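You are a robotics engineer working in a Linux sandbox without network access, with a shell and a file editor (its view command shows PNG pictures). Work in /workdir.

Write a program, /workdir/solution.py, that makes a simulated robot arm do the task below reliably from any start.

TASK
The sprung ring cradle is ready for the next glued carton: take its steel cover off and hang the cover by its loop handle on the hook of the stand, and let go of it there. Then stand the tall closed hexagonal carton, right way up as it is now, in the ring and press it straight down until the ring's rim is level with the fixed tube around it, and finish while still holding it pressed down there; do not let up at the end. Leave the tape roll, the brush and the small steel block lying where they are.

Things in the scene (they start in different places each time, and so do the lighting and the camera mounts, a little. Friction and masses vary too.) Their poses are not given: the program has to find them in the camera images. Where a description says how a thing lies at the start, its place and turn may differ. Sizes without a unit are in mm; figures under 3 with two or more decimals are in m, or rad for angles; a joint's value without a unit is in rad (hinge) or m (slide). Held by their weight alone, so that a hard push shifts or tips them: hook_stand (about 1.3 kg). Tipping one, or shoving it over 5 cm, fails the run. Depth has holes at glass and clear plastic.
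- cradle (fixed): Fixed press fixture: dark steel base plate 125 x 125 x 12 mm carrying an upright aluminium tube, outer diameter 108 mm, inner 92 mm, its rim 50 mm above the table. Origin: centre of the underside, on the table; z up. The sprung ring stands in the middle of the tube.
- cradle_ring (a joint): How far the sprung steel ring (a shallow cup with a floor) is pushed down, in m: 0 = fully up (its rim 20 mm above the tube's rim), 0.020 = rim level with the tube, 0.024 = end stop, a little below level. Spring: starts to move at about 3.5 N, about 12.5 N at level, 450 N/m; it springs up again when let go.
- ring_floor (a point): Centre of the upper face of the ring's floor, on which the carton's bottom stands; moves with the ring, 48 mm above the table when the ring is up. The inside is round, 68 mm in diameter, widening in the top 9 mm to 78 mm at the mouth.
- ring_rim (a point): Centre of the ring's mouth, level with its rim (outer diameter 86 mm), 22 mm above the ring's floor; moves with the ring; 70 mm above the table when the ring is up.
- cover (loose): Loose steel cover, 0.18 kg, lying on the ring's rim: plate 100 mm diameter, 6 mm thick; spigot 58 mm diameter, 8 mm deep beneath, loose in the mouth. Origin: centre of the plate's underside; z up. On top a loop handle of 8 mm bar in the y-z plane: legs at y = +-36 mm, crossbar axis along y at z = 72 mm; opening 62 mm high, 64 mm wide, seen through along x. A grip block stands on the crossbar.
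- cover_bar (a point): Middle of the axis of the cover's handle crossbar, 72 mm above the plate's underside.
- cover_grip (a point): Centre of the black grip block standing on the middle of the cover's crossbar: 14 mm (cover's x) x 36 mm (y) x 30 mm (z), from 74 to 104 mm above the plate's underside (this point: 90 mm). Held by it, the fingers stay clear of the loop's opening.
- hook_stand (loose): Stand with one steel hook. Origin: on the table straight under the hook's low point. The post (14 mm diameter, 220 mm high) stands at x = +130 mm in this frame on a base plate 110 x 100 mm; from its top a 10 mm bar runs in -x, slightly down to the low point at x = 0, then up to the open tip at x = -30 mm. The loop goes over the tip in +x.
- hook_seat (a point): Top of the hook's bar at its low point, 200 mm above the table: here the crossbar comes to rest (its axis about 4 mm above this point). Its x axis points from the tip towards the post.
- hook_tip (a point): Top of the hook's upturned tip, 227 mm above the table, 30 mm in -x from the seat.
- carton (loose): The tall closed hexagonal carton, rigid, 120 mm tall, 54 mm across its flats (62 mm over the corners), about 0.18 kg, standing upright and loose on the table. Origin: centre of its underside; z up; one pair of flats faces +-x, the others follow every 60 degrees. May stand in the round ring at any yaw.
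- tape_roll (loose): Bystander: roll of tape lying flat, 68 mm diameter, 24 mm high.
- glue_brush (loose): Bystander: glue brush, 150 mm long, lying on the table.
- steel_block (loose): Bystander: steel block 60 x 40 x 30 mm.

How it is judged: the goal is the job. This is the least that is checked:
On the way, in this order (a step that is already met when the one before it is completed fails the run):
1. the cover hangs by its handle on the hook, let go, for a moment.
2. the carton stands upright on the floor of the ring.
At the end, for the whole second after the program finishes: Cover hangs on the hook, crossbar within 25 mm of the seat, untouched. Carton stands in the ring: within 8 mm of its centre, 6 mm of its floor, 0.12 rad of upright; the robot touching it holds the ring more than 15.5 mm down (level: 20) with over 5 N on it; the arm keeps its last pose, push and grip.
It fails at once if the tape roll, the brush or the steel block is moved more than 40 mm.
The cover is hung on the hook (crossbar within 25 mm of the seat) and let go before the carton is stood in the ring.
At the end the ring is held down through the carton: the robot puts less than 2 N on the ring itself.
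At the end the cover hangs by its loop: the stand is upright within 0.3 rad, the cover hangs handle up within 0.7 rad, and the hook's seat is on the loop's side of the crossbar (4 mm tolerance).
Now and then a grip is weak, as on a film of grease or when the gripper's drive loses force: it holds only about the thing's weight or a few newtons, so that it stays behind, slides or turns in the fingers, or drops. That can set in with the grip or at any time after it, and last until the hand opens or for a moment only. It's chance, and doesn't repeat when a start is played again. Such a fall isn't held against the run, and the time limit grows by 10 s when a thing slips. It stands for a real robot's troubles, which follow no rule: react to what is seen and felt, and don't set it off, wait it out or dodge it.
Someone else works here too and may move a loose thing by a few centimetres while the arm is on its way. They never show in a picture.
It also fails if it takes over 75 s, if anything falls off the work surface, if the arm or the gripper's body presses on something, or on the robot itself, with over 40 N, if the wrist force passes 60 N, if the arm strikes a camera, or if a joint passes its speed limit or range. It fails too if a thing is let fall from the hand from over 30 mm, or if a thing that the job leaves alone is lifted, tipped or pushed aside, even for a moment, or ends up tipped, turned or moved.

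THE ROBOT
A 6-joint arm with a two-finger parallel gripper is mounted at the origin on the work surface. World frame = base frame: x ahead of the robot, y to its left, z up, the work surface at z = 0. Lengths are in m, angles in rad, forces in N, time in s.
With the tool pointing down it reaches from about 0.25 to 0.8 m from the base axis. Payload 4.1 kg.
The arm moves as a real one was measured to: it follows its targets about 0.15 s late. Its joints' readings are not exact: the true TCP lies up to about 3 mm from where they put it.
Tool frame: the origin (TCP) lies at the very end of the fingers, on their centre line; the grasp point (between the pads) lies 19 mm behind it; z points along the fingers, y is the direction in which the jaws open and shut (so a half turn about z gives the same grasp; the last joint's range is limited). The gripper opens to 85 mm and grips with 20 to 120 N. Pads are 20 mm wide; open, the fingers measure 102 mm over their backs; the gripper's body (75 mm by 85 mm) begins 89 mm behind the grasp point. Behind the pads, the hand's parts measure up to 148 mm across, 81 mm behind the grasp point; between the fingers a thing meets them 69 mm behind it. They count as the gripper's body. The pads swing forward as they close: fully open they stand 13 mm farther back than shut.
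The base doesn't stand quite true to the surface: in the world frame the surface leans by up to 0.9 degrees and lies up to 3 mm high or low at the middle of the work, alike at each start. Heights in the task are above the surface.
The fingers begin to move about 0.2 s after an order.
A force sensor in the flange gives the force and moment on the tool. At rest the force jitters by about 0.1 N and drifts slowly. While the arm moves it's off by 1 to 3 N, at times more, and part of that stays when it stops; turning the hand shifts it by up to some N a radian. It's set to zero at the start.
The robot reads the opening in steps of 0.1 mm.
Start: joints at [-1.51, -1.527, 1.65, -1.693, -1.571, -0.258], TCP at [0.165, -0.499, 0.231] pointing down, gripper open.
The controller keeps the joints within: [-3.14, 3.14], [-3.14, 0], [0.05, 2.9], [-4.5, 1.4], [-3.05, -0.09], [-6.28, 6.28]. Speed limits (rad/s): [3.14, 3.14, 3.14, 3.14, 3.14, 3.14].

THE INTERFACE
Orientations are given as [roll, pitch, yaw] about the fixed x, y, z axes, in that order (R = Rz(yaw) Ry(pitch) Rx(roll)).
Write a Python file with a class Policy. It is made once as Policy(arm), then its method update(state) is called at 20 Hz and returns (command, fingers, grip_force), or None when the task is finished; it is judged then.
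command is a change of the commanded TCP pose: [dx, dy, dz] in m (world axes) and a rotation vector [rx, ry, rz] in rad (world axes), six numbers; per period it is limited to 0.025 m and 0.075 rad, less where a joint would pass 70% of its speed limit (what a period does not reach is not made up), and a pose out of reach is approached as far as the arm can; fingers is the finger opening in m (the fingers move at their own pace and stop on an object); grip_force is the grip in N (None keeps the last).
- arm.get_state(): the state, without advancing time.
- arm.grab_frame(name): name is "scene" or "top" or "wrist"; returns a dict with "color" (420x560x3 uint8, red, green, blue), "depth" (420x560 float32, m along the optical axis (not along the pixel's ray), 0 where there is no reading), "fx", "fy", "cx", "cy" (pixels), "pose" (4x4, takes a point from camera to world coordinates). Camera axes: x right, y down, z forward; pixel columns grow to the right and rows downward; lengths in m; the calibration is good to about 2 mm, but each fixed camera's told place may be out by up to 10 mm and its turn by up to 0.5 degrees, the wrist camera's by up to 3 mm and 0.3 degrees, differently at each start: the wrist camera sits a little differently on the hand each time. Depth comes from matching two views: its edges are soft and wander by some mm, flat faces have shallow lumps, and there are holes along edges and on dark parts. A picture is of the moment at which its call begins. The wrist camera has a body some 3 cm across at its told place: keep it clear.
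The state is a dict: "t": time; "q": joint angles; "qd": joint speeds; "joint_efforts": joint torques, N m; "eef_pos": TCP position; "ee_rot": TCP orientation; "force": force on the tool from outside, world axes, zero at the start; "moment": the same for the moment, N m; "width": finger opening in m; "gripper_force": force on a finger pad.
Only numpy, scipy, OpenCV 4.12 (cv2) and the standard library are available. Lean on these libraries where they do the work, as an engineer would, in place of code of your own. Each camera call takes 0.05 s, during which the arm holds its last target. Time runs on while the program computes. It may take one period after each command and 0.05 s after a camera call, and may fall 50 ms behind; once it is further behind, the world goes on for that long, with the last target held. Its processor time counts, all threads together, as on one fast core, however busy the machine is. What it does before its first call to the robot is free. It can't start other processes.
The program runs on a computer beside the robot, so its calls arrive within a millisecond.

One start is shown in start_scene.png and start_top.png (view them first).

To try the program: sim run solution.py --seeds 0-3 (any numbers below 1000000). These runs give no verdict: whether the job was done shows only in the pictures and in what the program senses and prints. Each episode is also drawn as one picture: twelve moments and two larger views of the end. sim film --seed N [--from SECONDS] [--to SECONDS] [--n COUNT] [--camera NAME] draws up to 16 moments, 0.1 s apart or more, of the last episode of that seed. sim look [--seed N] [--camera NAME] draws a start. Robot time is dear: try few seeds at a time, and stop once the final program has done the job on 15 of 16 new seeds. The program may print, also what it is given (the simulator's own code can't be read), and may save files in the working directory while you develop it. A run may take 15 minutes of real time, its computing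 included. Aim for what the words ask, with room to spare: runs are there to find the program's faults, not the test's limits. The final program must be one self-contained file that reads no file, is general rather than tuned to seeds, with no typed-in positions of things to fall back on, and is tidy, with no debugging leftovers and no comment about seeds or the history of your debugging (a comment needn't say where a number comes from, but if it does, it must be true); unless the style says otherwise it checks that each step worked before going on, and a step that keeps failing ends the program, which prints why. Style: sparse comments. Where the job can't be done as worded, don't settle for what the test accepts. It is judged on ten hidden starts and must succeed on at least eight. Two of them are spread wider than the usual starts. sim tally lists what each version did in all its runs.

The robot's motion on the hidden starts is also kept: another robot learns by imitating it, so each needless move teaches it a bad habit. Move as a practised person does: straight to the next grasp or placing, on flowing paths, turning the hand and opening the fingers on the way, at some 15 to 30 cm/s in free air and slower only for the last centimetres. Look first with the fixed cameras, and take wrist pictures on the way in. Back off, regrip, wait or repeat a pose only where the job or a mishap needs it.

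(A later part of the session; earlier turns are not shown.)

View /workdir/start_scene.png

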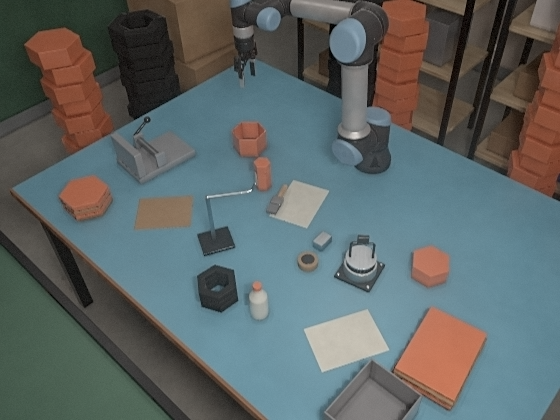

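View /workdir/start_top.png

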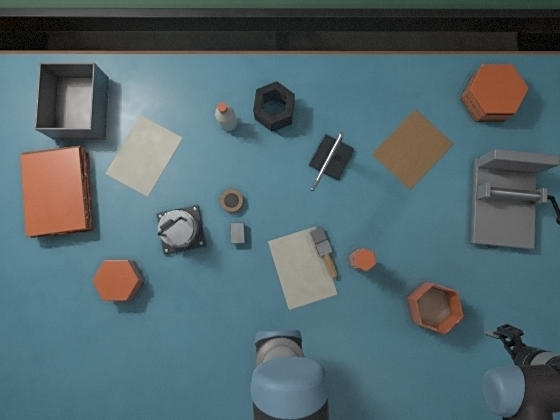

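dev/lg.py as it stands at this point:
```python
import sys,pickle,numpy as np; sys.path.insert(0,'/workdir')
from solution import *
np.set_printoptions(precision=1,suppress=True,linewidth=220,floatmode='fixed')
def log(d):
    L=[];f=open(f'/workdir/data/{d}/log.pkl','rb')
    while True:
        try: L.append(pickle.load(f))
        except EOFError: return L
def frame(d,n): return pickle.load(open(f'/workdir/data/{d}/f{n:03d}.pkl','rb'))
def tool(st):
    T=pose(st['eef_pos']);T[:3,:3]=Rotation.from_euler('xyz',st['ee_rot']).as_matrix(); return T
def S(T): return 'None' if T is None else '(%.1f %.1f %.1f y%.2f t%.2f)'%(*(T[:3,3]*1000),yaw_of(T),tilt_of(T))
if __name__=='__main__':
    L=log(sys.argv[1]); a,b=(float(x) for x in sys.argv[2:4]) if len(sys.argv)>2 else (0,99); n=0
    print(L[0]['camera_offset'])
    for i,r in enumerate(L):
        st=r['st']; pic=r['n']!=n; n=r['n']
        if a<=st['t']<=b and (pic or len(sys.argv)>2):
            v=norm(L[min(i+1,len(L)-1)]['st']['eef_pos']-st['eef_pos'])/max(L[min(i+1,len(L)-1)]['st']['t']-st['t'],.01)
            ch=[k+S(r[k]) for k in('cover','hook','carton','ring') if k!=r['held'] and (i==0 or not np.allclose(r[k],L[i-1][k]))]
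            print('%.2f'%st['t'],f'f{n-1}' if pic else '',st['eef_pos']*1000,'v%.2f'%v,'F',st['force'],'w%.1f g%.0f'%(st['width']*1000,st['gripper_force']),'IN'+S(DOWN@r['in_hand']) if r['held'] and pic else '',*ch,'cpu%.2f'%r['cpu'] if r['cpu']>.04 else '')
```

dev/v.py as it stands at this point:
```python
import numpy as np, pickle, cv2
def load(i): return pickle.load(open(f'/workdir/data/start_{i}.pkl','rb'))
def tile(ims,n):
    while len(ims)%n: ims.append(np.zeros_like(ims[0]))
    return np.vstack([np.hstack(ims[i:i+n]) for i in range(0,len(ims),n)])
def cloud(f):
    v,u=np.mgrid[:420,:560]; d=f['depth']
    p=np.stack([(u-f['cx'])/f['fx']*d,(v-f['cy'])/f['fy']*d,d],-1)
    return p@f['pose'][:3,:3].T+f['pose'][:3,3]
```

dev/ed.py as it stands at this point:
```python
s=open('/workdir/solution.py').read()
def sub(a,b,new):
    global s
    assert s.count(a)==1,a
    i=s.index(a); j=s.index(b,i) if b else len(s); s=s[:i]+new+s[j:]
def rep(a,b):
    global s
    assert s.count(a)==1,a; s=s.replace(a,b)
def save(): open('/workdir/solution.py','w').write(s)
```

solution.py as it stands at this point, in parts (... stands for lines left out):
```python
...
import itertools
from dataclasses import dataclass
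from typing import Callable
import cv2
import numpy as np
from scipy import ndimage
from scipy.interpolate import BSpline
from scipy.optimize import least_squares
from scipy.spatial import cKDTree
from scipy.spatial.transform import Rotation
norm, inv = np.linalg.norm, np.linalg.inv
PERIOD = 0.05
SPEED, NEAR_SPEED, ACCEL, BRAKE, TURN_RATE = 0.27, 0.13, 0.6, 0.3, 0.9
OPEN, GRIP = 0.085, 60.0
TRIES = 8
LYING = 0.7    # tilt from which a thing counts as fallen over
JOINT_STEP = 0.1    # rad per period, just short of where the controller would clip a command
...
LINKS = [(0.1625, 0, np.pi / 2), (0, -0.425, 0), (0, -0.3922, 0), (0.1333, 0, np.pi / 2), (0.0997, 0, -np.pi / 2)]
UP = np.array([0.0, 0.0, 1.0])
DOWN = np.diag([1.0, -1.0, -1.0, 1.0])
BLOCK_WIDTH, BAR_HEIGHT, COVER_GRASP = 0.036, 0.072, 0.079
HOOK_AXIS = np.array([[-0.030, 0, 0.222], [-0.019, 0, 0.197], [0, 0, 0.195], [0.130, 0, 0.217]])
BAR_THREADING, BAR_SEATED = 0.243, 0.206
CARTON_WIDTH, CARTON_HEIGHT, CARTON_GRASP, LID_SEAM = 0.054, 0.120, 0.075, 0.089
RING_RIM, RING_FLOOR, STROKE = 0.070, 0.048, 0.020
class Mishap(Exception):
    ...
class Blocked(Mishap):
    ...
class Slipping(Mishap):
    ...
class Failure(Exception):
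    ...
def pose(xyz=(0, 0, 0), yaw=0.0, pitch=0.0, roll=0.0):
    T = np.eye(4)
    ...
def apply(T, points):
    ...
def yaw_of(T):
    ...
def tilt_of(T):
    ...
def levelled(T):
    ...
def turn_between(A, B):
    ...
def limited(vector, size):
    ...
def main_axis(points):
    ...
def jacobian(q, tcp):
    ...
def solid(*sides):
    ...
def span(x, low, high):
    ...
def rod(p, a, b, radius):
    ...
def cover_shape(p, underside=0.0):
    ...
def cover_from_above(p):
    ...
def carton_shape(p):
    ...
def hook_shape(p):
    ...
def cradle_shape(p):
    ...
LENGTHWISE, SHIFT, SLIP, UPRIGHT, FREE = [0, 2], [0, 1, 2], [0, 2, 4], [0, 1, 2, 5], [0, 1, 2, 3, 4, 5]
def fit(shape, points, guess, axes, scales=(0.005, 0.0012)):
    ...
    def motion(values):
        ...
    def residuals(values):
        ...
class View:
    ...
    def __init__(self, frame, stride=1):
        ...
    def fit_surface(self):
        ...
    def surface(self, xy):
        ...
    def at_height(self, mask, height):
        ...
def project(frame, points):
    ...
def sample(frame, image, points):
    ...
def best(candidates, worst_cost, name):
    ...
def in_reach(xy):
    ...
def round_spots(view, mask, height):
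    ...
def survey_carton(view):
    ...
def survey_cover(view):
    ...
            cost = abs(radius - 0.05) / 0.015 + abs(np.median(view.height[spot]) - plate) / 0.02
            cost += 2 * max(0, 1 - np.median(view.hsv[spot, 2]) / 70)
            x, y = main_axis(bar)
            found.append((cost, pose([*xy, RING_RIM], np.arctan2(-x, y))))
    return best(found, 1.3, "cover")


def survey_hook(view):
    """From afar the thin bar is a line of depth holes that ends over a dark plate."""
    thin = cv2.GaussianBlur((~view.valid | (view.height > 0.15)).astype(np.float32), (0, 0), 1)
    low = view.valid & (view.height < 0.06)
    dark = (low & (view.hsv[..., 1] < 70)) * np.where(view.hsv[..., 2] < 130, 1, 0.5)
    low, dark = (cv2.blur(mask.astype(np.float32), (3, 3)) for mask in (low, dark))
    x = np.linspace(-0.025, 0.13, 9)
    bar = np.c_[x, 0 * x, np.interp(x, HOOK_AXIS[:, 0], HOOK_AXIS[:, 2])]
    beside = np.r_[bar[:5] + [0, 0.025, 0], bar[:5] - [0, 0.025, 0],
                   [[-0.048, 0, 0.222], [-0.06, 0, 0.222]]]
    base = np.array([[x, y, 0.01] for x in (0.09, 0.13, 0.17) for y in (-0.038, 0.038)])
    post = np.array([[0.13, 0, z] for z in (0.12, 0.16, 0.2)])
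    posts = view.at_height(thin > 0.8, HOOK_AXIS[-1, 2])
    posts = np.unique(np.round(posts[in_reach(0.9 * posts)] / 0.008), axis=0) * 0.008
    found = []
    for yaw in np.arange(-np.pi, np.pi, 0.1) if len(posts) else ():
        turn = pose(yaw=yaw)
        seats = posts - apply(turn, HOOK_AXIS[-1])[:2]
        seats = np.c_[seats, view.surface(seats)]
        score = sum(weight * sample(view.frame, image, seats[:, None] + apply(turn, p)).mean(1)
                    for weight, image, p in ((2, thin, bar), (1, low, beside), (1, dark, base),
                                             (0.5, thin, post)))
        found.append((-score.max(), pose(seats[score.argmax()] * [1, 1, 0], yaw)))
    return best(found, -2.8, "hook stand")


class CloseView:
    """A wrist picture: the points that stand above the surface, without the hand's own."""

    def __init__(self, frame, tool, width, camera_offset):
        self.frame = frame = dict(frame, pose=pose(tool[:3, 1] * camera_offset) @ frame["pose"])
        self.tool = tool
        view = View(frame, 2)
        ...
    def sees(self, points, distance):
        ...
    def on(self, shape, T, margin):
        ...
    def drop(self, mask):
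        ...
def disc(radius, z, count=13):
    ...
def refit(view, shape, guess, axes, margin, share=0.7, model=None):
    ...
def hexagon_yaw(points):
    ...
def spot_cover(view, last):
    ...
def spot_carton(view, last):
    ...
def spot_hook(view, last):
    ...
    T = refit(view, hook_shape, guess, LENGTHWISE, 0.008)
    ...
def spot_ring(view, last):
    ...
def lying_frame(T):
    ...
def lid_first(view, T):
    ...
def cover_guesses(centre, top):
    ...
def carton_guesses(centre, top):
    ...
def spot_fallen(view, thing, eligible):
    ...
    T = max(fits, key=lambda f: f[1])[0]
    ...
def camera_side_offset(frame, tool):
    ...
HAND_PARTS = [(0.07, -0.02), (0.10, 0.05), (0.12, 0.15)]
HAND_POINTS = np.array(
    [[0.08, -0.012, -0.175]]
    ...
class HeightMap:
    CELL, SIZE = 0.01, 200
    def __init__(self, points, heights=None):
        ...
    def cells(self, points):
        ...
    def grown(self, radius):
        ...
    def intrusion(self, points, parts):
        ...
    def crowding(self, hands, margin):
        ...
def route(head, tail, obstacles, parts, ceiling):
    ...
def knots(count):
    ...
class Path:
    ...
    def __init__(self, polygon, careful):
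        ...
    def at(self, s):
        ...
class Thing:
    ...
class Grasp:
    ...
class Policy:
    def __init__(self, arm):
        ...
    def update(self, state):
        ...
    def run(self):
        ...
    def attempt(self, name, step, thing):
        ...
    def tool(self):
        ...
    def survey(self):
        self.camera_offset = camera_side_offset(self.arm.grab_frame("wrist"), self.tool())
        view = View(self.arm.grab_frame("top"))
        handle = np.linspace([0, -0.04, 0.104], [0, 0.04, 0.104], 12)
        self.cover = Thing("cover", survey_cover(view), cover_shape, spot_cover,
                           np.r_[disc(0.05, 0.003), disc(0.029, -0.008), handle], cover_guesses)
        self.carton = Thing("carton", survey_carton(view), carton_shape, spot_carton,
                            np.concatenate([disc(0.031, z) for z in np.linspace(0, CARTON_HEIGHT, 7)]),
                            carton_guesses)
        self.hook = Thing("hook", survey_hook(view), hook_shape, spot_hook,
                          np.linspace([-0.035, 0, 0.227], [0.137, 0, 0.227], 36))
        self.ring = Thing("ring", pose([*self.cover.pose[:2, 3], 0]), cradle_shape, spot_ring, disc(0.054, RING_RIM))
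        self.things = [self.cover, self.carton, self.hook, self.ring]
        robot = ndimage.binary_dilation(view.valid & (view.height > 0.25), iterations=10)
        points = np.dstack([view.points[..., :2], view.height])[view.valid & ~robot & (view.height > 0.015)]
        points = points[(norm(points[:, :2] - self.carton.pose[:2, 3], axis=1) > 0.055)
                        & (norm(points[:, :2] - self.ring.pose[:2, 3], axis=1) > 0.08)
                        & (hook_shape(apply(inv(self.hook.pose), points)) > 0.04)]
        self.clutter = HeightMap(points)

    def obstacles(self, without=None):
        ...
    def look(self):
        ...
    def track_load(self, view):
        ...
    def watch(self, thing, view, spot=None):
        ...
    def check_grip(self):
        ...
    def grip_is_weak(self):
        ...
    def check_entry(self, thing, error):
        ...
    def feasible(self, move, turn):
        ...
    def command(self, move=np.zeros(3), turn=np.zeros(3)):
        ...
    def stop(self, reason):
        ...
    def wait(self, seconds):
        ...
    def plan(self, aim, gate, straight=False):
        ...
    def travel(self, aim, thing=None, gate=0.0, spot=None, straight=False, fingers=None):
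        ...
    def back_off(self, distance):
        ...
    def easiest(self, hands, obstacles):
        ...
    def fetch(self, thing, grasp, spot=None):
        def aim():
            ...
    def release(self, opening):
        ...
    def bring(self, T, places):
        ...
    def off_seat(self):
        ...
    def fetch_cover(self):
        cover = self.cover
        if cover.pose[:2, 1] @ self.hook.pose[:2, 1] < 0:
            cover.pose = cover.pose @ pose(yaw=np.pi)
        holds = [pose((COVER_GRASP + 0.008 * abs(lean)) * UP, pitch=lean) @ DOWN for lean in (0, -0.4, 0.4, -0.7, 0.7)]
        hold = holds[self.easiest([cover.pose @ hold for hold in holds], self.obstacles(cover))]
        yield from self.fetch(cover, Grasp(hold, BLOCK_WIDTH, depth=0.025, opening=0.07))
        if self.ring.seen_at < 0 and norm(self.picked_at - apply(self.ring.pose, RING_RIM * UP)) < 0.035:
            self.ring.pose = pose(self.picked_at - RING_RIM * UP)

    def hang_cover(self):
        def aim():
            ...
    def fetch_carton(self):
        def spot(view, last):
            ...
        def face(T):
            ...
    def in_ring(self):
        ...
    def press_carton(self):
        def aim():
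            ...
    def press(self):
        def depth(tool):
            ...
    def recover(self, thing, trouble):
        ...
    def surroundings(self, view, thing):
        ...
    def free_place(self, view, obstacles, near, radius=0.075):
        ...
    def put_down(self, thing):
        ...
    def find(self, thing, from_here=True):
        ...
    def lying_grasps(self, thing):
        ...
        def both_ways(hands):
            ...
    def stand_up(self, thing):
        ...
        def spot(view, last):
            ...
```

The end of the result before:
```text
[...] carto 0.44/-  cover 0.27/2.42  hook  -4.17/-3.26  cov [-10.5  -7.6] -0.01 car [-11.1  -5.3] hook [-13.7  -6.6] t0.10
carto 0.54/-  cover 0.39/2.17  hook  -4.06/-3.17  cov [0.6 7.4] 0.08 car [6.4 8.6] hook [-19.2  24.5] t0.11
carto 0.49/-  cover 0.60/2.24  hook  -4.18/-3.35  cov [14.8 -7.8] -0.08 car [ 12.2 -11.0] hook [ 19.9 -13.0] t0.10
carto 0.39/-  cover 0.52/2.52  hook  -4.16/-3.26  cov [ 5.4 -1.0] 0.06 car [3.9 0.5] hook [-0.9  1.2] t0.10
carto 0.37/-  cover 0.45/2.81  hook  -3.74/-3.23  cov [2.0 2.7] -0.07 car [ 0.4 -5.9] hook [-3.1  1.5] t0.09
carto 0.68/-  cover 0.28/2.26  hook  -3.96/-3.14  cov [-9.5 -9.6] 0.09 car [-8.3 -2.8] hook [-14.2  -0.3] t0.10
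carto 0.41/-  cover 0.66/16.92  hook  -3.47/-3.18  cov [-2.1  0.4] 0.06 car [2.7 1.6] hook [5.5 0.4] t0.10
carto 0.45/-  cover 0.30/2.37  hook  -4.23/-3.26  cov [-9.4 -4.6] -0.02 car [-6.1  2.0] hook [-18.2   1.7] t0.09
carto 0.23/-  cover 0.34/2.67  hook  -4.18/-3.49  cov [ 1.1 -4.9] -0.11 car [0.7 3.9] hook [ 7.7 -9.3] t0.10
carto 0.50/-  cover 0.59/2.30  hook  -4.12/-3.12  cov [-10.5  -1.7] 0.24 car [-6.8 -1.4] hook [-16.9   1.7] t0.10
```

```bash
cd /workdir/dev; cat > t10.py <<'E'
from lg import *
import solution as so, glob
from v import load
ob=so.best
def best(c,w,n):
    c=sorted(c,key=lambda x:x[0]); b=c[0]; o=[x for x in c if norm(x[1][:2,3]-b[1][:2,3])>.05][0]; r=[x for x in c if x[1][:2,0]@b[1][:2,0]<0][0]
    print('%.2f | %.2f %s dy%.1f | rev %.2f %s'%(b[0],o[0],apply(inv(b[1]),o[1][:3,3])[:2]*1000,yaw_of(inv(b[1])@o[1]),r[0],apply(inv(b[1]),r[1][:3,3])[:2]*1000)); return ob(c,w,n)
so.best=best
for d in sorted(glob.glob('/workdir/data/r*')): survey_hook(View(frame(d[-6:],1)[1]))
E
python3 t10.py
```

```text
-4.44 | -3.60 [112.4  -1.7] dy3.1 | rev -3.60 [112.4  -1.7]
-3.84 | -3.46 [98.9 -1.9] dy3.1 | rev -3.46 [98.9 -1.9]
-4.29 | -3.40 [107.7  -3.7] dy3.1 | rev -3.40 [107.7  -3.7]
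-3.80 | -3.46 [317.8  38.8] dy-1.7 | rev -3.46 [317.8  38.8]
-3.91 | -3.33 [485.5 138.0] dy1.8 | rev -3.33 [485.5 138.0]
-3.69 | -3.14 [397.9 185.8] dy1.7 | rev -3.14 [397.9 185.8]
-4.12 | -3.12 [-561.8   93.9] dy-1.5 | rev -3.11 [-487.9   32.1]
-4.14 | -3.38 [537.0 498.8] dy-1.7 | rev -3.38 [537.0 498.8]
-3.81 | -3.33 [ 496.6 -337.1] dy1.8 | rev -3.33 [ 496.6 -337.1]
-3.67 | -3.33 [ 354.4 -314.1] dy-1.9 | rev -3.33 [ 354.4 -314.1]
-4.15 | -3.48 [ 620.1 -413.2] dy2.0 | rev -3.48 [ 620.1 -413.2]
-3.83 | -3.34 [ 428.1 -843.1] dy1.5 | rev -3.31 [ 466.8 -586.8]
-4.01 | -3.23 [476.6 -32.6] dy1.5 | rev -3.22 [536.9 390.6]
-3.74 | -3.26 [-635.6 -525.2] dy-1.6 | rev -3.26 [-635.6 -525.2]
-3.96 | -3.29 [433.6 433.0] dy2.2 | rev -3.29 [433.6 433.0]
-4.14 | -3.38 [444.0 416.1] dy-1.7 | rev -3.38 [444.0 416.1]
-4.16 | -3.20 [475.0 -11.4] dy-1.3 | rev -3.13 [ -48.0 -911.1]
-4.22 | -3.53 [102.7  -2.9] dy3.1 | rev -3.53 [102.7  -2.9]
-4.18 | -3.39 [ 340.6 -239.4] dy-2.0 | rev -3.39 [ 340.6 -239.4]
-4.00 | -3.19 [-285.0 -195.6] dy-1.9 | rev -3.19 [-285.0 -195.6]
-4.04 | -3.45 [432.7 -45.1] dy-1.4 | rev -3.40 [ 485.1 -367.8]
-4.05 | -3.16 [ 230.9 -838.5] dy-1.4 | rev -3.16 [ 643.2 -168.3]
-3.79 | -3.20 [105.9  -7.3] dy3.1 | rev -3.20 [105.9  -7.3]
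-4.39 | -3.39 [363.9  21.8] dy1.3 | rev -3.16 [487.5 372.2]
-4.17 | -3.26 [-390.6 -143.6] dy-1.1 | rev -3.19 [-298.0 -148.5]
-4.06 | -3.17 [-335.9   42.7] dy-2.7 | rev -3.17 [-335.9   42.7]
-4.18 | -3.35 [278.1 744.7] dy-1.1 | rev -3.15 [-143.5 -211.8]
-4.16 | -3.26 [ 355.2 -591.7] dy1.6 | rev -3.26 [ 355.2 -591.7]
-3.74 | -3.23 [ 334.2 -582.1] dy1.3 | rev -3.20 [ 465.1 -226.3]
-3.96 | -3.14 [-737.5 -658.0] dy-0.8 | rev -3.14 [-643.6 -717.0]
-3.47 | -3.18 [-403.1 -316.0] dy-2.2 | rev -3.18 [-403.1 -316.0]
-4.23 | -3.26 [496.6 -57.9] dy-1.5 | rev -3.20 [501.8 -59.5]
-4.18 | -3.49 [115.0   3.1] dy-3.1 | rev -3.49 [115.0   3.1]
-4.12 | -3.12 [ 466.8 -340.3] dy2.0 | rev -3.12 [ 466.8 -340.3]
```

```bash
cd /workdir/dev; python3 - <<'E'
from ed import *
sub('def survey_hook(view)','class CloseView','''def survey_hook(view, side_view):
    """From afar the thin bar is a line of depth holes that ends over a dark plate."""
    def thin_parts(v):
        return cv2.GaussianBlur((~v.valid | (abs(v.height - 0.2) < 0.05)).astype(np.float32), (0, 0), 1)

    thin, side_thin = thin_parts(view), thin_parts(side_view)
    low = view.valid & (abs(view.height) < 0.06)
    dark = (low & (view.hsv[..., 1] < 70)) * np.where(view.hsv[..., 2] < 130, 1, 0.5)
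    low, dark = (cv2.blur(mask.astype(np.float32), (3, 3)) for mask in (low, dark))
    x = np.linspace(-0.025, 0.13, 9)
    bar = np.c_[x, 0 * x, np.interp(x, HOOK_AXIS[:, 0], HOOK_AXIS[:, 2])]
    beside = np.r_[bar[:5] + [0, 0.025, 0], bar[:5] - [0, 0.025, 0], [[-0.048, 0, 0.222], [-0.06, 0, 0.222]]]
    base = np.array([[x, y, 0.01] for x in (0.09, 0.13, 0.17) for y in (-0.038, 0.038)])
    post = np.linspace([0.13, 0, 0.1], [0.13, 0, 0.2], 6)
    camera_errors = np.mgrid[-3:4, -3:4, 0:1].reshape(3, -1, 1).transpose(1, 2, 0) * 0.009
    posts = view.at_height(thin > 0.8, HOOK_AXIS[-1, 2])
    posts = np.unique(np.round(posts[in_reach(0.9 * posts)] / 0.008), axis=0) * 0.008
    found = []
    for yaw in np.arange(-np.pi, np.pi, 0.1) if len(posts) else ():
        turn = pose(yaw=yaw)
        seats = posts - apply(turn, HOOK_AXIS[-1])[:2]
        seats = np.c_[seats, view.surface(seats)]
        score = sum(weight * sample(view.frame, image, seats[:, None] + apply(turn, p)).mean(1)
                    for weight, image, p in ((2, thin, bar), (1, low, beside), (1, dark, base), (0.5, thin, post)))
        T = pose(seats[score.argmax()] * [1, 1, 0], yaw)
        from_side = sample(side_view.frame, side_thin, apply(T, np.r_[bar, post]) + camera_errors).mean(1).max()
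        found.append((-score.max() - 2 * from_side, T))
    return best(found, -3.8, "hook stand")


''')
rep('survey_hook(view), hook_shape','survey_hook(view, side_view), hook_shape')
rep('''        view = View(self.arm.grab_frame("top"))
''','''        view, side_view = View(self.arm.grab_frame("top")), View(self.arm.grab_frame("scene"))
''')
rep('''            self.ring.pose = pose(self.picked_at - RING_RIM * UP)
''','''            # The cover's true place also tells how far the top camera is off.
            correction = pose(self.picked_at - apply(self.ring.pose, RING_RIM * UP))
            for thing in (self.ring, self.hook, self.carton):
                if thing.seen_at < 0:
                    thing.pose = correction @ thing.pose
''')
save()
E
cat > t10.py <<'E'
from lg import *
import solution as so, glob,time
from v import load
ob=so.best
def best(c,w,n):
    c=sorted(c,key=lambda x:x[0]); b=c[0]; o=[x for x in c if norm(x[1][:2,3]-b[1][:2,3])>.05][0]
    print('%.2f %s | %.2f %s dy%.1f'%(b[0],S(b[1]),o[0],apply(inv(b[1]),o[1][:3,3])[:2]*1000,yaw_of(inv(b[1])@o[1]))); return ob(c,w,n)
so.best=best
for i in range(12): d=load(i); t=time.time(); survey_hook(View(d['top']),View(d['scene']))
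print(time.time()-t)
E
OMP_NUM_THREADS=1 python3 t10.py; sed -n '/^class Policy/,$p' ../solution.py
```

```text
-6.05 (574.1 -314.6 0.0 y-0.04 t0.00) | -4.35 [188.3  95.9] dy-2.1
-6.14 (519.9 293.8 0.0 y-0.64 t0.00) | -4.22 [99.9 -5.1] dy3.1
-6.00 (590.3 -293.6 -0.0 y0.36 t0.00) | -4.48 [105.4   3.5] dy-3.1
-5.78 (513.8 327.1 0.0 y-0.24 t0.00) | -4.14 [104.5   2.3] dy-3.1
-6.24 (473.8 -8.9 0.0 y-0.24 t0.00) | -4.96 [112.3   4.2] dy-3.1
-5.93 (510.3 378.4 -0.0 y0.36 t0.00) | -4.82 [112.9   0.7] dy-3.1
-5.78 (487.3 66.3 -0.0 y-0.14 t0.00) | -4.24 [107.0   2.0] dy-3.1
-5.51 (495.6 275.5 -0.0 y0.16 t0.00) | -4.68 [107.2   0.6] dy3.1
-5.87 (527.3 -405.7 0.0 y-0.14 t0.00) | -4.01 [165.2 114.0] dy-1.9
-5.71 (559.6 307.5 -0.0 y0.16 t0.00) | -4.52 [113.9   4.4] dy-3.1
-5.70 (550.3 386.4 -0.0 y0.36 t0.00) | -4.58 [119.2  10.8] dy-3.0
-5.83 (392.6 -349.0 0.0 y-0.54 t0.00) | -4.23 [109.0  -2.8] dy3.1
0.07802319526672363
class Policy:
    def __init__(self, arm):
        self.arm = arm
        self.state = self.target = None
        self.fingers = OPEN
        self.velocity, self.force_level, self.free_force = np.zeros((3, 3))
        self.held = self.in_hand = self.grasp = None
        self.picked_at = np.zeros(3)
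        self.way_out, self.trail, self.slides = [], [], []
        self.steps = self.run()

    def update(self, state):
        self.state = state
        self.force_level += 0.12 * (state["force"] - self.force_level)
        try:
            return next(self.steps, None)
        except Failure as failure:
            print(f"Stopped at {state['t']:.1f} s: {failure}")
            return None

    def run(self):
        self.target = self.tool()
        self.survey()
        yield from self.attempt("hanging the cover", self.hang_cover, self.cover)
        yield from self.attempt("pressing the carton", self.press_carton, self.carton)

    def attempt(self, name, step, thing):
        trouble = None
        for _ in range(TRIES):
            try:
                if trouble:
                    yield from self.recover(thing, trouble)
                return (yield from step())
            except Mishap as mishap:
                trouble = mishap
                print(f"{self.state['t']:.1f} s, {name}: {trouble}")
        raise Failure(f"{name} failed {TRIES} times, last because {trouble}")

    # Sensing

    def tool(self):
        return pose(self.state["eef_pos"], *self.state["ee_rot"][::-1])

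    def survey(self):
        self.camera_offset = camera_side_offset(self.arm.grab_frame("wrist"), self.tool())
        view, side_view = View(self.arm.grab_frame("top")), View(self.arm.grab_frame("scene"))
        handle = np.linspace([0, -0.04, 0.104], [0, 0.04, 0.104], 12)
        self.cover = Thing("cover", survey_cover(view), cover_shape, spot_cover,
                           np.r_[disc(0.05, 0.003), disc(0.029, -0.008), handle], cover_guesses)
        self.carton = Thing("carton", survey_carton(view), carton_shape, spot_carton,
                            np.concatenate([disc(0.031, z) for z in np.linspace(0, CARTON_HEIGHT, 7)]),
                            carton_guesses)
        self.hook = Thing("hook", survey_hook(view, side_view), hook_shape, spot_hook,
                          np.linspace([-0.035, 0, 0.227], [0.137, 0, 0.227], 36))
        self.ring = Thing("ring", pose([*self.cover.pose[:2, 3], 0]), cradle_shape, spot_ring, disc(0.054, RING_RIM))
        self.things = [self.cover, self.carton, self.hook, self.ring]
        robot = ndimage.binary_dilation(view.valid & (view.height > 0.25), iterations=10)
        points = np.dstack([view.points[..., :2], view.height])[view.valid & ~robot & (view.height > 0.015)]
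        points = points[(norm(points[:, :2] - self.carton.pose[:2, 3], axis=1) > 0.055)
                        & (norm(points[:, :2] - self.ring.pose[:2, 3], axis=1) > 0.08)
                        & (hook_shape(apply(inv(self.hook.pose), points)) > 0.04)]
        self.clutter = HeightMap(points)

    def obstacles(self, without=None):
        outlines = []
        for thing in self.things:
            if thing is not self.held and thing is not without:
                outline = thing.outline
                if thing is self.hook and self.held is self.cover:
                    outline = outline[outline[:, 0] > 0.02]
                outlines.append(apply(thing.pose, outline))
        return HeightMap(np.concatenate(outlines), self.clutter.heights)

    def look(self):
        self.state = self.arm.get_state()
        view = CloseView(self.arm.grab_frame("wrist"), self.tool(), self.state["width"], self.camera_offset)
        if self.held:
            if self.grasp.tracked:
                self.track_load(view)
            self.held.pose = view.tool @ self.in_hand
            view.drop(view.on(self.held.shape, self.held.pose, 0.008))
        return view

    def track_load(self, view):
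        load, in_hand = self.held, self.in_hand
        model = cover_from_above if load is self.cover else load.shape
        others = view.on(hook_shape, self.hook.pose, 0.006) | view.on(cradle_shape, self.ring.pose, 0.004)
        points = view.points[view.on(load.shape, view.tool @ in_hand, 0.025) & ~others]
        if len(points) > 100:
            slip, explained = fit(lambda p: model(apply(inv(in_hand), p)), apply(inv(view.tool), points),
                                  np.eye(4), SLIP)
            if explained > 0.6:
                self.in_hand = slip @ in_hand
                self.slides.append((self.in_hand @ self.grasp.hold)[2, 3])

    def watch(self, thing, view, spot=None):
        T = (spot or thing.spot)(view, thing.pose)
        if T is not None:
            thing.pose, thing.seen_at = T, self.state["t"]

    def check_grip(self):
        load = self.held
        if load and self.state["width"] < self.grasp.width - 0.010:
            self.held = None
            raise Mishap(f"the {load.name} slipped out of the fingers")

    def grip_is_weak(self):
        """A slip that has stopped and left enough between the pads does not count."""
        slid = self.slides[-1]
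        still_sliding = np.diff(self.slides[-3:]).min() > 0.0015
        left_behind = slid > 0.008 and norm(self.held.pose[:3, 3] - self.picked_at) < 0.008
        return (self.state["gripper_force"] < 0.25 * GRIP or still_sliding or left_behind
                or slid > 0.6 * self.grasp.depth)

    def check_entry(self, thing, error):
        if thing is not self.ring and self.state["t"] - thing.seen_at > 2.0:
            raise Blocked(f"the wrist camera lost sight of the {thing.name}")
        if norm(error[:2]) > (0.028 if thing is self.hook else 0.016):
            raise Blocked(f"the {thing.name} moved at the last moment")

    # Motion

    def feasible(self, move, turn):
        """The share of a step that the controller will carry out in one period."""
        joints = np.linalg.lstsq(jacobian(self.state["q"], self.state["eef_pos"]), np.r_[move, turn], rcond=None)[0]
        return 1 / max(1, norm(move) / 0.0245, norm(turn) / 0.073, abs(joints).max() / JOINT_STEP)

    def command(self, move=np.zeros(3), turn=np.zeros(3)):
        step = np.r_[move, turn] * self.feasible(move, turn)
        self.target[:3, 3] += step[:3]
        self.target[:3, :3] = Rotation.from_rotvec(step[3:]).as_matrix() @ self.target[:3, :3]
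        return step, self.fingers, GRIP

    def stop(self, reason):
        """Take back what the arm has not yet followed of its target."""
        self.velocity = np.zeros(3)
        yield self.command(self.state["eef_pos"] - self.target[:3, 3])
        raise Blocked(reason)

    def wait(self, seconds):
        for _ in range(round(seconds / PERIOD)):
            self.velocity = 0.5 * self.velocity
            yield self.command(self.velocity * PERIOD)

    def plan(self, aim, gate, straight=False):
        goal, lead_in = aim()
        here, end = self.target[:3, 3], goal[:3, 3]
        if straight:
            return Path(np.linspace(here, end, 3), gate)
        head = [here] + [here + offset for offset in self.way_out]
        if norm(self.velocity) > 0.02:
            head = [here, here + 0.12 * self.velocity]
        parts, ceiling = list(HAND_PARTS), 0.45
        if self.held:
            underside = apply(self.target @ self.in_hand, self.held.outline)[:, 2].min() - here[2]
            parts.append((self.held.outline[:, 0].max() + 0.025, underside - 0.025))
        if self.held is self.cover:
            ceiling = max(here[2], lead_in[0][2] + 0.005)    # the plate has to come in under the hook
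        return Path(route(head, [*lead_in, end], self.obstacles(), parts, ceiling), 1.6 * gate)

    def travel(self, aim, thing=None, gate=0.0, spot=None, straight=False, fingers=None):
        """Fly to aim(), a tool pose and the points that lead into it, watching the thing it aims at.

        The last `gate` metres are entered only in line with a fresh sighting of that thing.
        """
        path = self.plan(aim, gate, straight)
        clear = 0.6 * norm(self.way_out[-1]) if len(self.way_out) else 0.0
        self.trail = []
        s, speed, shift, spin = 0.0, norm(self.velocity), np.zeros(3), np.zeros(3)
        picture = 6
        for tick in range(400):
            left = path.length - s
            watching = thing and 0.01 < left < 0.45
            if tick < picture and not (self.held or watching):
                picture = tick + 2
            # A picture costs a period; the steps on either side of it make that up.
            dt = 1.5 * PERIOD if tick >= picture - 1 else PERIOD
            if tick == picture:
                picture += 3 if watching and 0.6 * gate < left < gate + 0.1 else 5
                view = self.look()
                if watching:
                    self.watch(thing, view, spot)
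                if self.held is self.cover and self.ring.seen_at < 0:
                    self.watch(self.ring, view)
            if s < clear:
                self.force_level += 0.4 * (self.state["force"] - self.force_level)
            else:
                self.way_out, self.fingers = [], fingers or self.fingers
            if norm(self.state["force"] - self.force_level) > 9:
                yield from self.stop("the hand ran into something")
            self.check_grip()
            if thing and self.held and left > gate + 0.06 and self.grip_is_weak():
                raise Slipping(f"the grip on the {self.held.name} is weak")

            goal = aim()[0]
            error = goal[:3, 3] - path.end - shift
            turn = turn_between(self.target, goal)
            if left <= 0 and norm(error) < 0.001 and norm(turn) < 0.02:
                self.velocity = np.zeros(3)
                return
            if left > gate:
                self.free_force = self.force_level.copy()
            elif thing:
                self.check_entry(thing, error)
            if s >= clear and left > gate + 0.2 and norm(error) > 0.012 and not straight:
                path = self.plan(aim, gate)
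                s, clear, left, shift, error = 0.0, 0.0, path.length, np.zeros(3), np.zeros(3)

            room = max(left - gate, 0)
            lag = max((norm(turn) - 0.1) / (0.9 * TURN_RATE), (norm(error) - 0.004) / 0.06, 1e-3)
            top_speed = min(np.interp(s + speed * dt, path.arc, path.speeds), SPEED if lag <= 1e-3 else room / lag)
            speed = np.clip(max(top_speed, 0.02), speed - 2 * ACCEL * dt, speed + ACCEL * dt)
            nudge = np.zeros(3)
            if s >= min(clear, path.length):
                nudge = limited(error * dt / 0.15, 0.1 * dt)
                spin += 0.5 * (limited(turn / max((room - 0.01) / speed, 0.2), TURN_RATE) - spin)
            dt *= self.feasible(path.at(s + speed * dt) - path.at(s) + nudge, spin * dt)
            s, shift = min(s + speed * dt, path.length), shift + nudge
            move = path.at(s) + shift - self.target[:3, 3]
            self.velocity = limited(move / dt, SPEED)
            self.trail.append(self.target[:3, 3].copy())
            yield self.command(move, spin * dt)
        raise Blocked("the hand did not arrive")

    def back_off(self, distance):
        """Retrace the end of the last path."""
        while self.trail and distance > 0:
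            move = limited(self.trail[-1] - self.target[:3, 3], 0.15 * PERIOD)
            if norm(move) < 0.149 * PERIOD:
                self.trail.pop()
            distance -= norm(move)
            yield self.command(move)

    def easiest(self, hands, obstacles):
        """Index of the tool pose that needs the least turning, clear of obstacles and within reach."""
        hands = np.array(hands)
        turns = np.array([turn_between(self.target, hand) for hand in hands])
        winding = abs(self.state["q"][5] - turns[:, 2])
        return np.argmin(norm(turns, axis=1) - 3 * abs(hands[:, 2, 2])
                         + 100 * (obstacles.crowding(hands, 0.02) + 3 * obstacles.crowding(hands, 0.01))
                         + 5 * np.maximum(winding - 3.2, 0))

    def fetch(self, thing, grasp, spot=None):
        def aim():
            hand = levelled(thing.pose) @ grasp.hold
            return hand, apply(hand, [[0, 0, -grasp.depth - 0.06], [0, 0, -grasp.depth - 0.005]])

        offset = apply(inv(aim()[0]), self.target[:3, 3])
        in_line = (norm(offset[:2]) < 0.012 and offset[2] > -grasp.depth - 0.06
                   and norm(turn_between(self.target, aim()[0])) < 0.2)
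        if in_line:
            self.way_out = []
        yield from self.travel(aim, thing, grasp.depth + 0.008, spot, in_line, grasp.opening)
        self.fingers = 0.0
        yield from self.wait(0.3)
        for _ in range(30):
            before = self.state["width"]
            yield self.command()
            if before - self.state["width"] < 0.0004 and before < grasp.opening - 0.006:
                break
        if not -0.008 < self.state["width"] - grasp.width < 0.009:
            raise Blocked(f"the fingers closed to {1000 * self.state['width']:.0f} mm, not on the {thing.name}")
        self.picked_at = thing.pose[:3, 3].copy()
        if self.state["gripper_force"] < 0.3 * GRIP:
            raise Mishap(f"the grip on the {thing.name} is weak")
        self.held, self.grasp, self.in_hand = thing, grasp, inv(grasp.hold)
        self.slides = [0.0, 0.0]
        self.way_out = [0.6 * grasp.depth * UP, (grasp.depth + 0.03) * UP]
        self.force_level = self.state["force"].copy()

    def release(self, opening):
        self.fingers, self.held = opening, None
        for _ in range(25):
            yield from self.wait(PERIOD)
            if self.state["width"] > opening - 0.01:
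                self.force_level = self.state["force"].copy()
                return
        raise Mishap("the fingers did not open")

    def bring(self, T, places):
        """The aim that takes the load's origin through the places, turned as T is."""
        hand = T @ inv(self.in_hand)
        way = np.asarray(places) + hand[:3, 3] - T[:3, 3]
        hand[:3, 3] = way[-1]
        return hand, way[:-1]

    # The cover

    def off_seat(self):
        return norm(apply(self.cover.pose, BAR_HEIGHT * UP) - apply(self.hook.pose, 0.204 * UP))

    def fetch_cover(self):
        cover = self.cover
        if cover.pose[:2, 1] @ self.hook.pose[:2, 1] < 0:
            cover.pose = cover.pose @ pose(yaw=np.pi)
        holds = [pose((COVER_GRASP + 0.008 * abs(lean)) * UP, pitch=lean) @ DOWN for lean in (0, -0.4, 0.4, -0.7, 0.7)]
        hold = holds[self.easiest([cover.pose @ hold for hold in holds], self.obstacles(cover))]
        yield from self.fetch(cover, Grasp(hold, BLOCK_WIDTH, depth=0.025, opening=0.07))
        if self.ring.seen_at < 0 and norm(self.picked_at - apply(self.ring.pose, RING_RIM * UP)) < 0.035:
            # The cover's true place also tells how far the top camera is off.
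            correction = pose(self.picked_at - apply(self.ring.pose, RING_RIM * UP))
            for thing in (self.ring, self.hook, self.carton):
                if thing.seen_at < 0:
                    thing.pose = correction @ thing.pose

    def hang_cover(self):
        def aim():
            bar = [[-0.1, 0, BAR_THREADING], [-0.05, 0, BAR_THREADING], [0.002, 0, BAR_THREADING], [0, 0, BAR_SEATED]]
            return self.bring(self.hook.pose, apply(self.hook.pose, bar) - BAR_HEIGHT * UP)

        if not self.held:
            if self.off_seat() < 0.018:
                return
            yield from self.fetch_cover()
        try:
            yield from self.travel(aim, self.hook, gate=0.075)
        except Blocked:
            self.cover.pose = self.tool() @ self.in_hand
            if self.off_seat() > 0.012:
                raise
        self.cover.pose = self.target @ self.in_hand
        yield from self.release(0.064)
        self.way_out = [0.025 * UP, 0.055 * UP]
        view = self.look()
        view.drop(view.on(hook_shape, self.hook.pose, 0.005))
        T = refit(view, cover_shape, self.cover.pose, FREE, 0.02, 0.6, cover_from_above)
        if T is not None:
            self.cover.pose = T
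        if T is None or self.off_seat() > 0.018:
            raise Mishap("the cover does not hang on the seat")

    # The carton

    def fetch_carton(self):
        def spot(view, last):
            T = spot_carton(view, last)
            return None if T is None else face(T)

        def face(T):
            turns = [T @ pose(yaw=k * np.pi / 3) for k in range(6)]
            turns.sort(key=lambda turned: norm(turn_between(turned, self.carton.pose)))
            if self.carton.seen_at > began:
                return turns[0]
            return turns[self.easiest([levelled(turned) @ hold for turned in turns], self.obstacles(self.carton))]

        hold, began = pose(CARTON_GRASP * UP) @ DOWN, self.state["t"]
        if self.carton.seen_at < 0:
            self.carton.pose = pose(self.carton.pose[:3, 3], yaw_of(self.target @ DOWN))
        else:
            self.carton.pose = face(self.carton.pose)
        yield from self.fetch(self.carton, Grasp(hold, CARTON_WIDTH, CARTON_HEIGHT - CARTON_GRASP, OPEN), spot)

    def in_ring(self):
        x, y, z = apply(inv(self.ring.pose), self.carton.pose[:3, 3])
        return np.hypot(x, y) < 0.007 and z < RING_FLOOR + 0.013 and tilt_of(self.carton.pose) < 0.08

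    def press_carton(self):
        def aim():
            heights = [RING_RIM + 0.04, RING_RIM + 0.008, RING_FLOOR + 0.01]
            return self.bring(pose(yaw=yaw), apply(self.ring.pose, np.outer(heights, UP)))

        if not self.held:
            yield from self.fetch_carton()
        if not self.in_ring():
            yaws = yaw_of(self.target @ DOWN) + np.linspace(-1.2, 1.2, 9)
            pressed = self.ring.pose[:3, 3] + (RING_FLOOR - STROKE + CARTON_GRASP) * UP
            yaw = yaws[self.easiest([pose(pressed, yaw) @ DOWN for yaw in yaws], self.obstacles(self.ring))]
            yield from self.travel(aim, self.ring, gate=0.02)
        self.way_out = []
        yield from self.press()

    def press(self):
        def depth(tool):
            return self.ring.pose[2, 3] + RING_FLOOR - (tool @ self.in_hand)[2, 3]

        steady = 0
        for tick in range(80):
            looked = tick % 5 == 4
            if looked:
                self.look()
            self.check_grip()
            push = self.state["force"] - self.free_force
            spring = np.interp(depth(self.tool()), [-0.003, -0.001, STROKE], [0, 3.5, 12.5])
            if push[2] > spring + 6 or norm(push[:2]) > 20:
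                yield from self.stop("the carton jams in the ring")
            if self.slides[-1] < -0.012 or self.state["gripper_force"] < 0.25 * GRIP:
                break
            to_go = STROKE - depth(self.target)
            steady = steady + 1 if to_go < 0.0005 else 0
            if looked and steady > 5:
                if self.in_ring() and abs(depth(self.tool()) - STROKE) < 0.0015 and push[2] > 7:
                    return
                break
            give = limited(push * [1, 1, 0], max(norm(push[:2]) - 4, 0))
            yield self.command(limited(4e-5 * give, 0.0004) - np.clip(to_go, 0, 0.002) * UP)
        # The spring is let up first, or it would throw the carton.
        self.look()
        for _ in range(int(depth(self.target) / 0.002)):
            yield self.command(0.002 * UP)
        self.held, self.picked_at = None, apply(self.ring.pose, RING_FLOOR * UP)
        self.carton.pose = pose(self.picked_at, yaw_of(self.carton.pose))
        raise Mishap("the carton slid in the fingers and did not press the ring level")

    # Recovery

    def recover(self, thing, trouble):
        if isinstance(trouble, Slipping):
            yield from self.put_down(thing)
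        if not self.held:
            yield from self.release(OPEN)
        if isinstance(trouble, Blocked):
            yield from self.wait(0.1)
            yield from self.back_off(0.07)
        if not self.held:
            yield from self.find(thing)
            for _ in range(2):
                if tilt_of(thing.pose) > LYING:
                    yield from self.stand_up(thing)
            if tilt_of(thing.pose) > LYING:
                raise Mishap(f"the {thing.name} still lies on its side")

    def surroundings(self, view, thing):
        """The obstacles around the thing, with the small ones that only the wrist camera makes out."""
        others = ~view.on(thing.shape, thing.pose, 0.012)
        return HeightMap(np.c_[view.points[:, :2], view.height][others], self.obstacles(thing).heights)

    def free_place(self, view, obstacles, near, radius=0.075):
        """The nearest bare spot of the surface."""
        x, y = np.mgrid[-0.2:0.2:21j, -0.2:0.2:21j].reshape(2, -1)
        spots = near * [1, 1, 0] + np.c_[x, y, 0 * x]
        taken = obstacles.intrusion(spots, [(radius, 0.0)]) > 0
        awkward = np.maximum(abs(norm(spots, axis=1) - 0.5) - 0.14, 0)
        xy = spots[np.argmin(np.hypot(x, y) + taken + 2 * awkward), :2]
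        return np.r_[xy, view.surface(xy) + 0.001]

    def put_down(self, thing):
        """Back where it was picked up if that is just below, or else on the nearest bare spot."""
        view = self.look()
        self.way_out = []
        upright = pose(yaw=yaw_of(thing.pose))
        below = norm(thing.pose[:2, 3] - self.picked_at[:2]) < 0.004
        if norm(thing.pose[:2, 3] - self.picked_at[:2]) < 0.05:
            place = self.picked_at
        else:
            place = self.free_place(view, self.surroundings(view, thing), self.target[:3, 3] + 0.1 * self.velocity)
            place = place - thing.outline[:, 2].min() * UP
        if below:
            self.velocity = np.zeros(3)
        if not below or thing.pose[2, 3] - place[2] > 0.003:
            try:
                yield from self.travel(lambda: self.bring(upright, place + np.outer([0.04, 0.015, 0], UP)), straight=below)
            except Blocked:
                if (self.tool() @ self.in_hand)[2, 3] - place[2] > 0.015:
                    raise
        self.picked_at, thing.pose, self.held = place, pose(place) @ upright, None

    def find(self, thing, from_here=True):
        """Look for the thing from where the hand is, then from higher up and from either side."""
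        place, hand = thing.pose[:3, 3] * [1, 1, 0], pose(yaw=yaw_of(self.target @ DOWN)) @ DOWN
        for ahead in (None, -0.03, -0.2, 0.12)[not from_here:]:
            if ahead is not None:
                lookout = pose(place + ahead * hand[:3, 0] + 0.27 * UP) @ hand
                self.way_out = [0.025 * UP, 0.05 * UP] if self.target[2, 3] < 0.24 else []
                yield from self.travel(lambda: (lookout, []))
                yield from self.wait(0.45)
                self.target = self.tool()
            view = self.look()
            if ahead is None and norm(thing.pose[:3, 3] - self.picked_at) < 0.01 and tilt_of(thing.pose) < LYING:
                self.watch(thing, view)
                if thing.seen_at == self.state["t"]:
                    return
            floor = self.clutter.grown(0.025)[self.clutter.cells(view.points)]
            known = (floor > 0) & (view.height < floor + 0.015)
            for other in self.things:
                if other is not thing:
                    known |= view.on(other.shape, other.pose, 0.025 if other.seen_at < 0 and other is not self.ring else 0.005)
            view.drop(known)
            T = spot_fallen(view, thing, view.orange == (thing is self.carton))
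            if T is None:
                continue
            outline = apply(T, thing.outline)
            sunk = np.min(outline[:, 2] - view.surface(outline[:, :2])) < -0.01
            if sunk or (tilt_of(T) > LYING and not view.sees(outline, 0.6)):
                continue
            yield from self.wait(0.15)
            again = self.look()
            if again.on(thing.shape, T, 0.003).sum() < 0.7 * view.on(thing.shape, T, 0.003).sum():
                continue
            thing.pose = lid_first(view, T) if thing is self.carton and tilt_of(T) > LYING else T
            thing.seen_at = self.state["t"]
            if thing is self.cover and self.off_seat() < 0.018:
                self.way_out = [0.025 * UP, 0.055 * UP]
            return
        raise Mishap(f"the {thing.name} is not to be found")

    def lying_grasps(self, thing):
        """In order of preference: tool poses on the lying thing, the grip's sizes, and how far to turn it up."""
        def both_ways(hands):
            return [hand @ pose(yaw=flip) for hand in hands for flip in (0, np.pi)]

        lying = lying_frame(thing.pose)
        if thing is self.cover:
            # By the raised rim of the plate, and past the balance: it settles as the fingers open.
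            hands = [lying @ pose(yaw=round_rim) @ pose([0.034, 0, 0.003], pitch=-np.pi / 2) @ pose(yaw=np.pi / 2)
                     for round_rim in (0, -0.4, 0.4, -0.75, 0.75)]
            yield both_ways(hands), (0.006, 0.02, 0.05), tilt_of(lying) - 0.68
            return
        for leans, angle in (((0.8, 0.6), tilt_of(lying)), ((0, -0.35), 0.0)):
            hands = [lying @ pose([-0.012, 0, z], pitch=np.pi / 2 - lean) @ DOWN
                     for z in (0.058, 0.075, 0.042) for lean in leans]
            yield both_ways(hands), (0.058, 0.05, OPEN), angle

    def stand_up(self, thing):
        """Turn a lying thing upright, or, where the hand has no room for that, lay it where it has."""
        def spot(view, last):
            return refit(view, thing.shape, last, FREE, 0.008)

        view = self.look()
        obstacles = self.surroundings(view, thing)
        righting = None
        for hands, sizes, angle in self.lying_grasps(thing):
            hand = hands[self.easiest(hands, obstacles)]
            hold = inv(thing.pose) @ hand
            righting = hold if righting is None else righting
            if obstacles.crowding([hand], 0.01)[0] < 0.02:
                break
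        else:
            raise Failure(f"there is no room to grip the fallen {thing.name}")
        yield from self.fetch(thing, Grasp(hold, *sizes, tracked=False), spot)

        place = self.free_place(view, obstacles, hand[:3, 3], 0.075 if angle else 0.1) + 0.006 * UP
        heading = np.arctan2(thing.pose[1, 2], thing.pose[0, 2])
        turned = pose(yaw=heading, pitch=-angle) @ pose(yaw=-heading) @ thing.pose
        turned[:3, 3] = 0
        outline = apply(turned, thing.outline)
        turned[:3, 3] = -np.r_[outline[:, :2].mean(0), outline[:, 2].min()]
        ends = [pose(place, yaw) @ turned for yaw in np.linspace(-2, 2, 9)]
        end = ends[self.easiest([end @ righting for end in ends], obstacles)]
        lowered = end @ hold
        raised = pose((max(self.target[2, 3] - lowered[2, 3], 0) + 0.1) * UP) @ lowered
        try:
            yield from self.travel(lambda: (raised, [raised[:3, 3] + 0.001 * UP]))
            yield from self.travel(lambda: (lowered, []), gate=0.04, straight=True)
        except Blocked:
            if norm(self.state["eef_pos"] - lowered[:3, 3]) > 0.02:
                raise Failure(f"the hand ran into something with the fallen {thing.name}") from None
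        yield from self.release(min(self.grasp.opening + 0.01, OPEN))
        away = self.target @ pose([0, 0, -0.08])
        yield from self.travel(lambda: (away, []), straight=True)
        thing.pose = end
        yield from self.find(thing, from_here=False)
```

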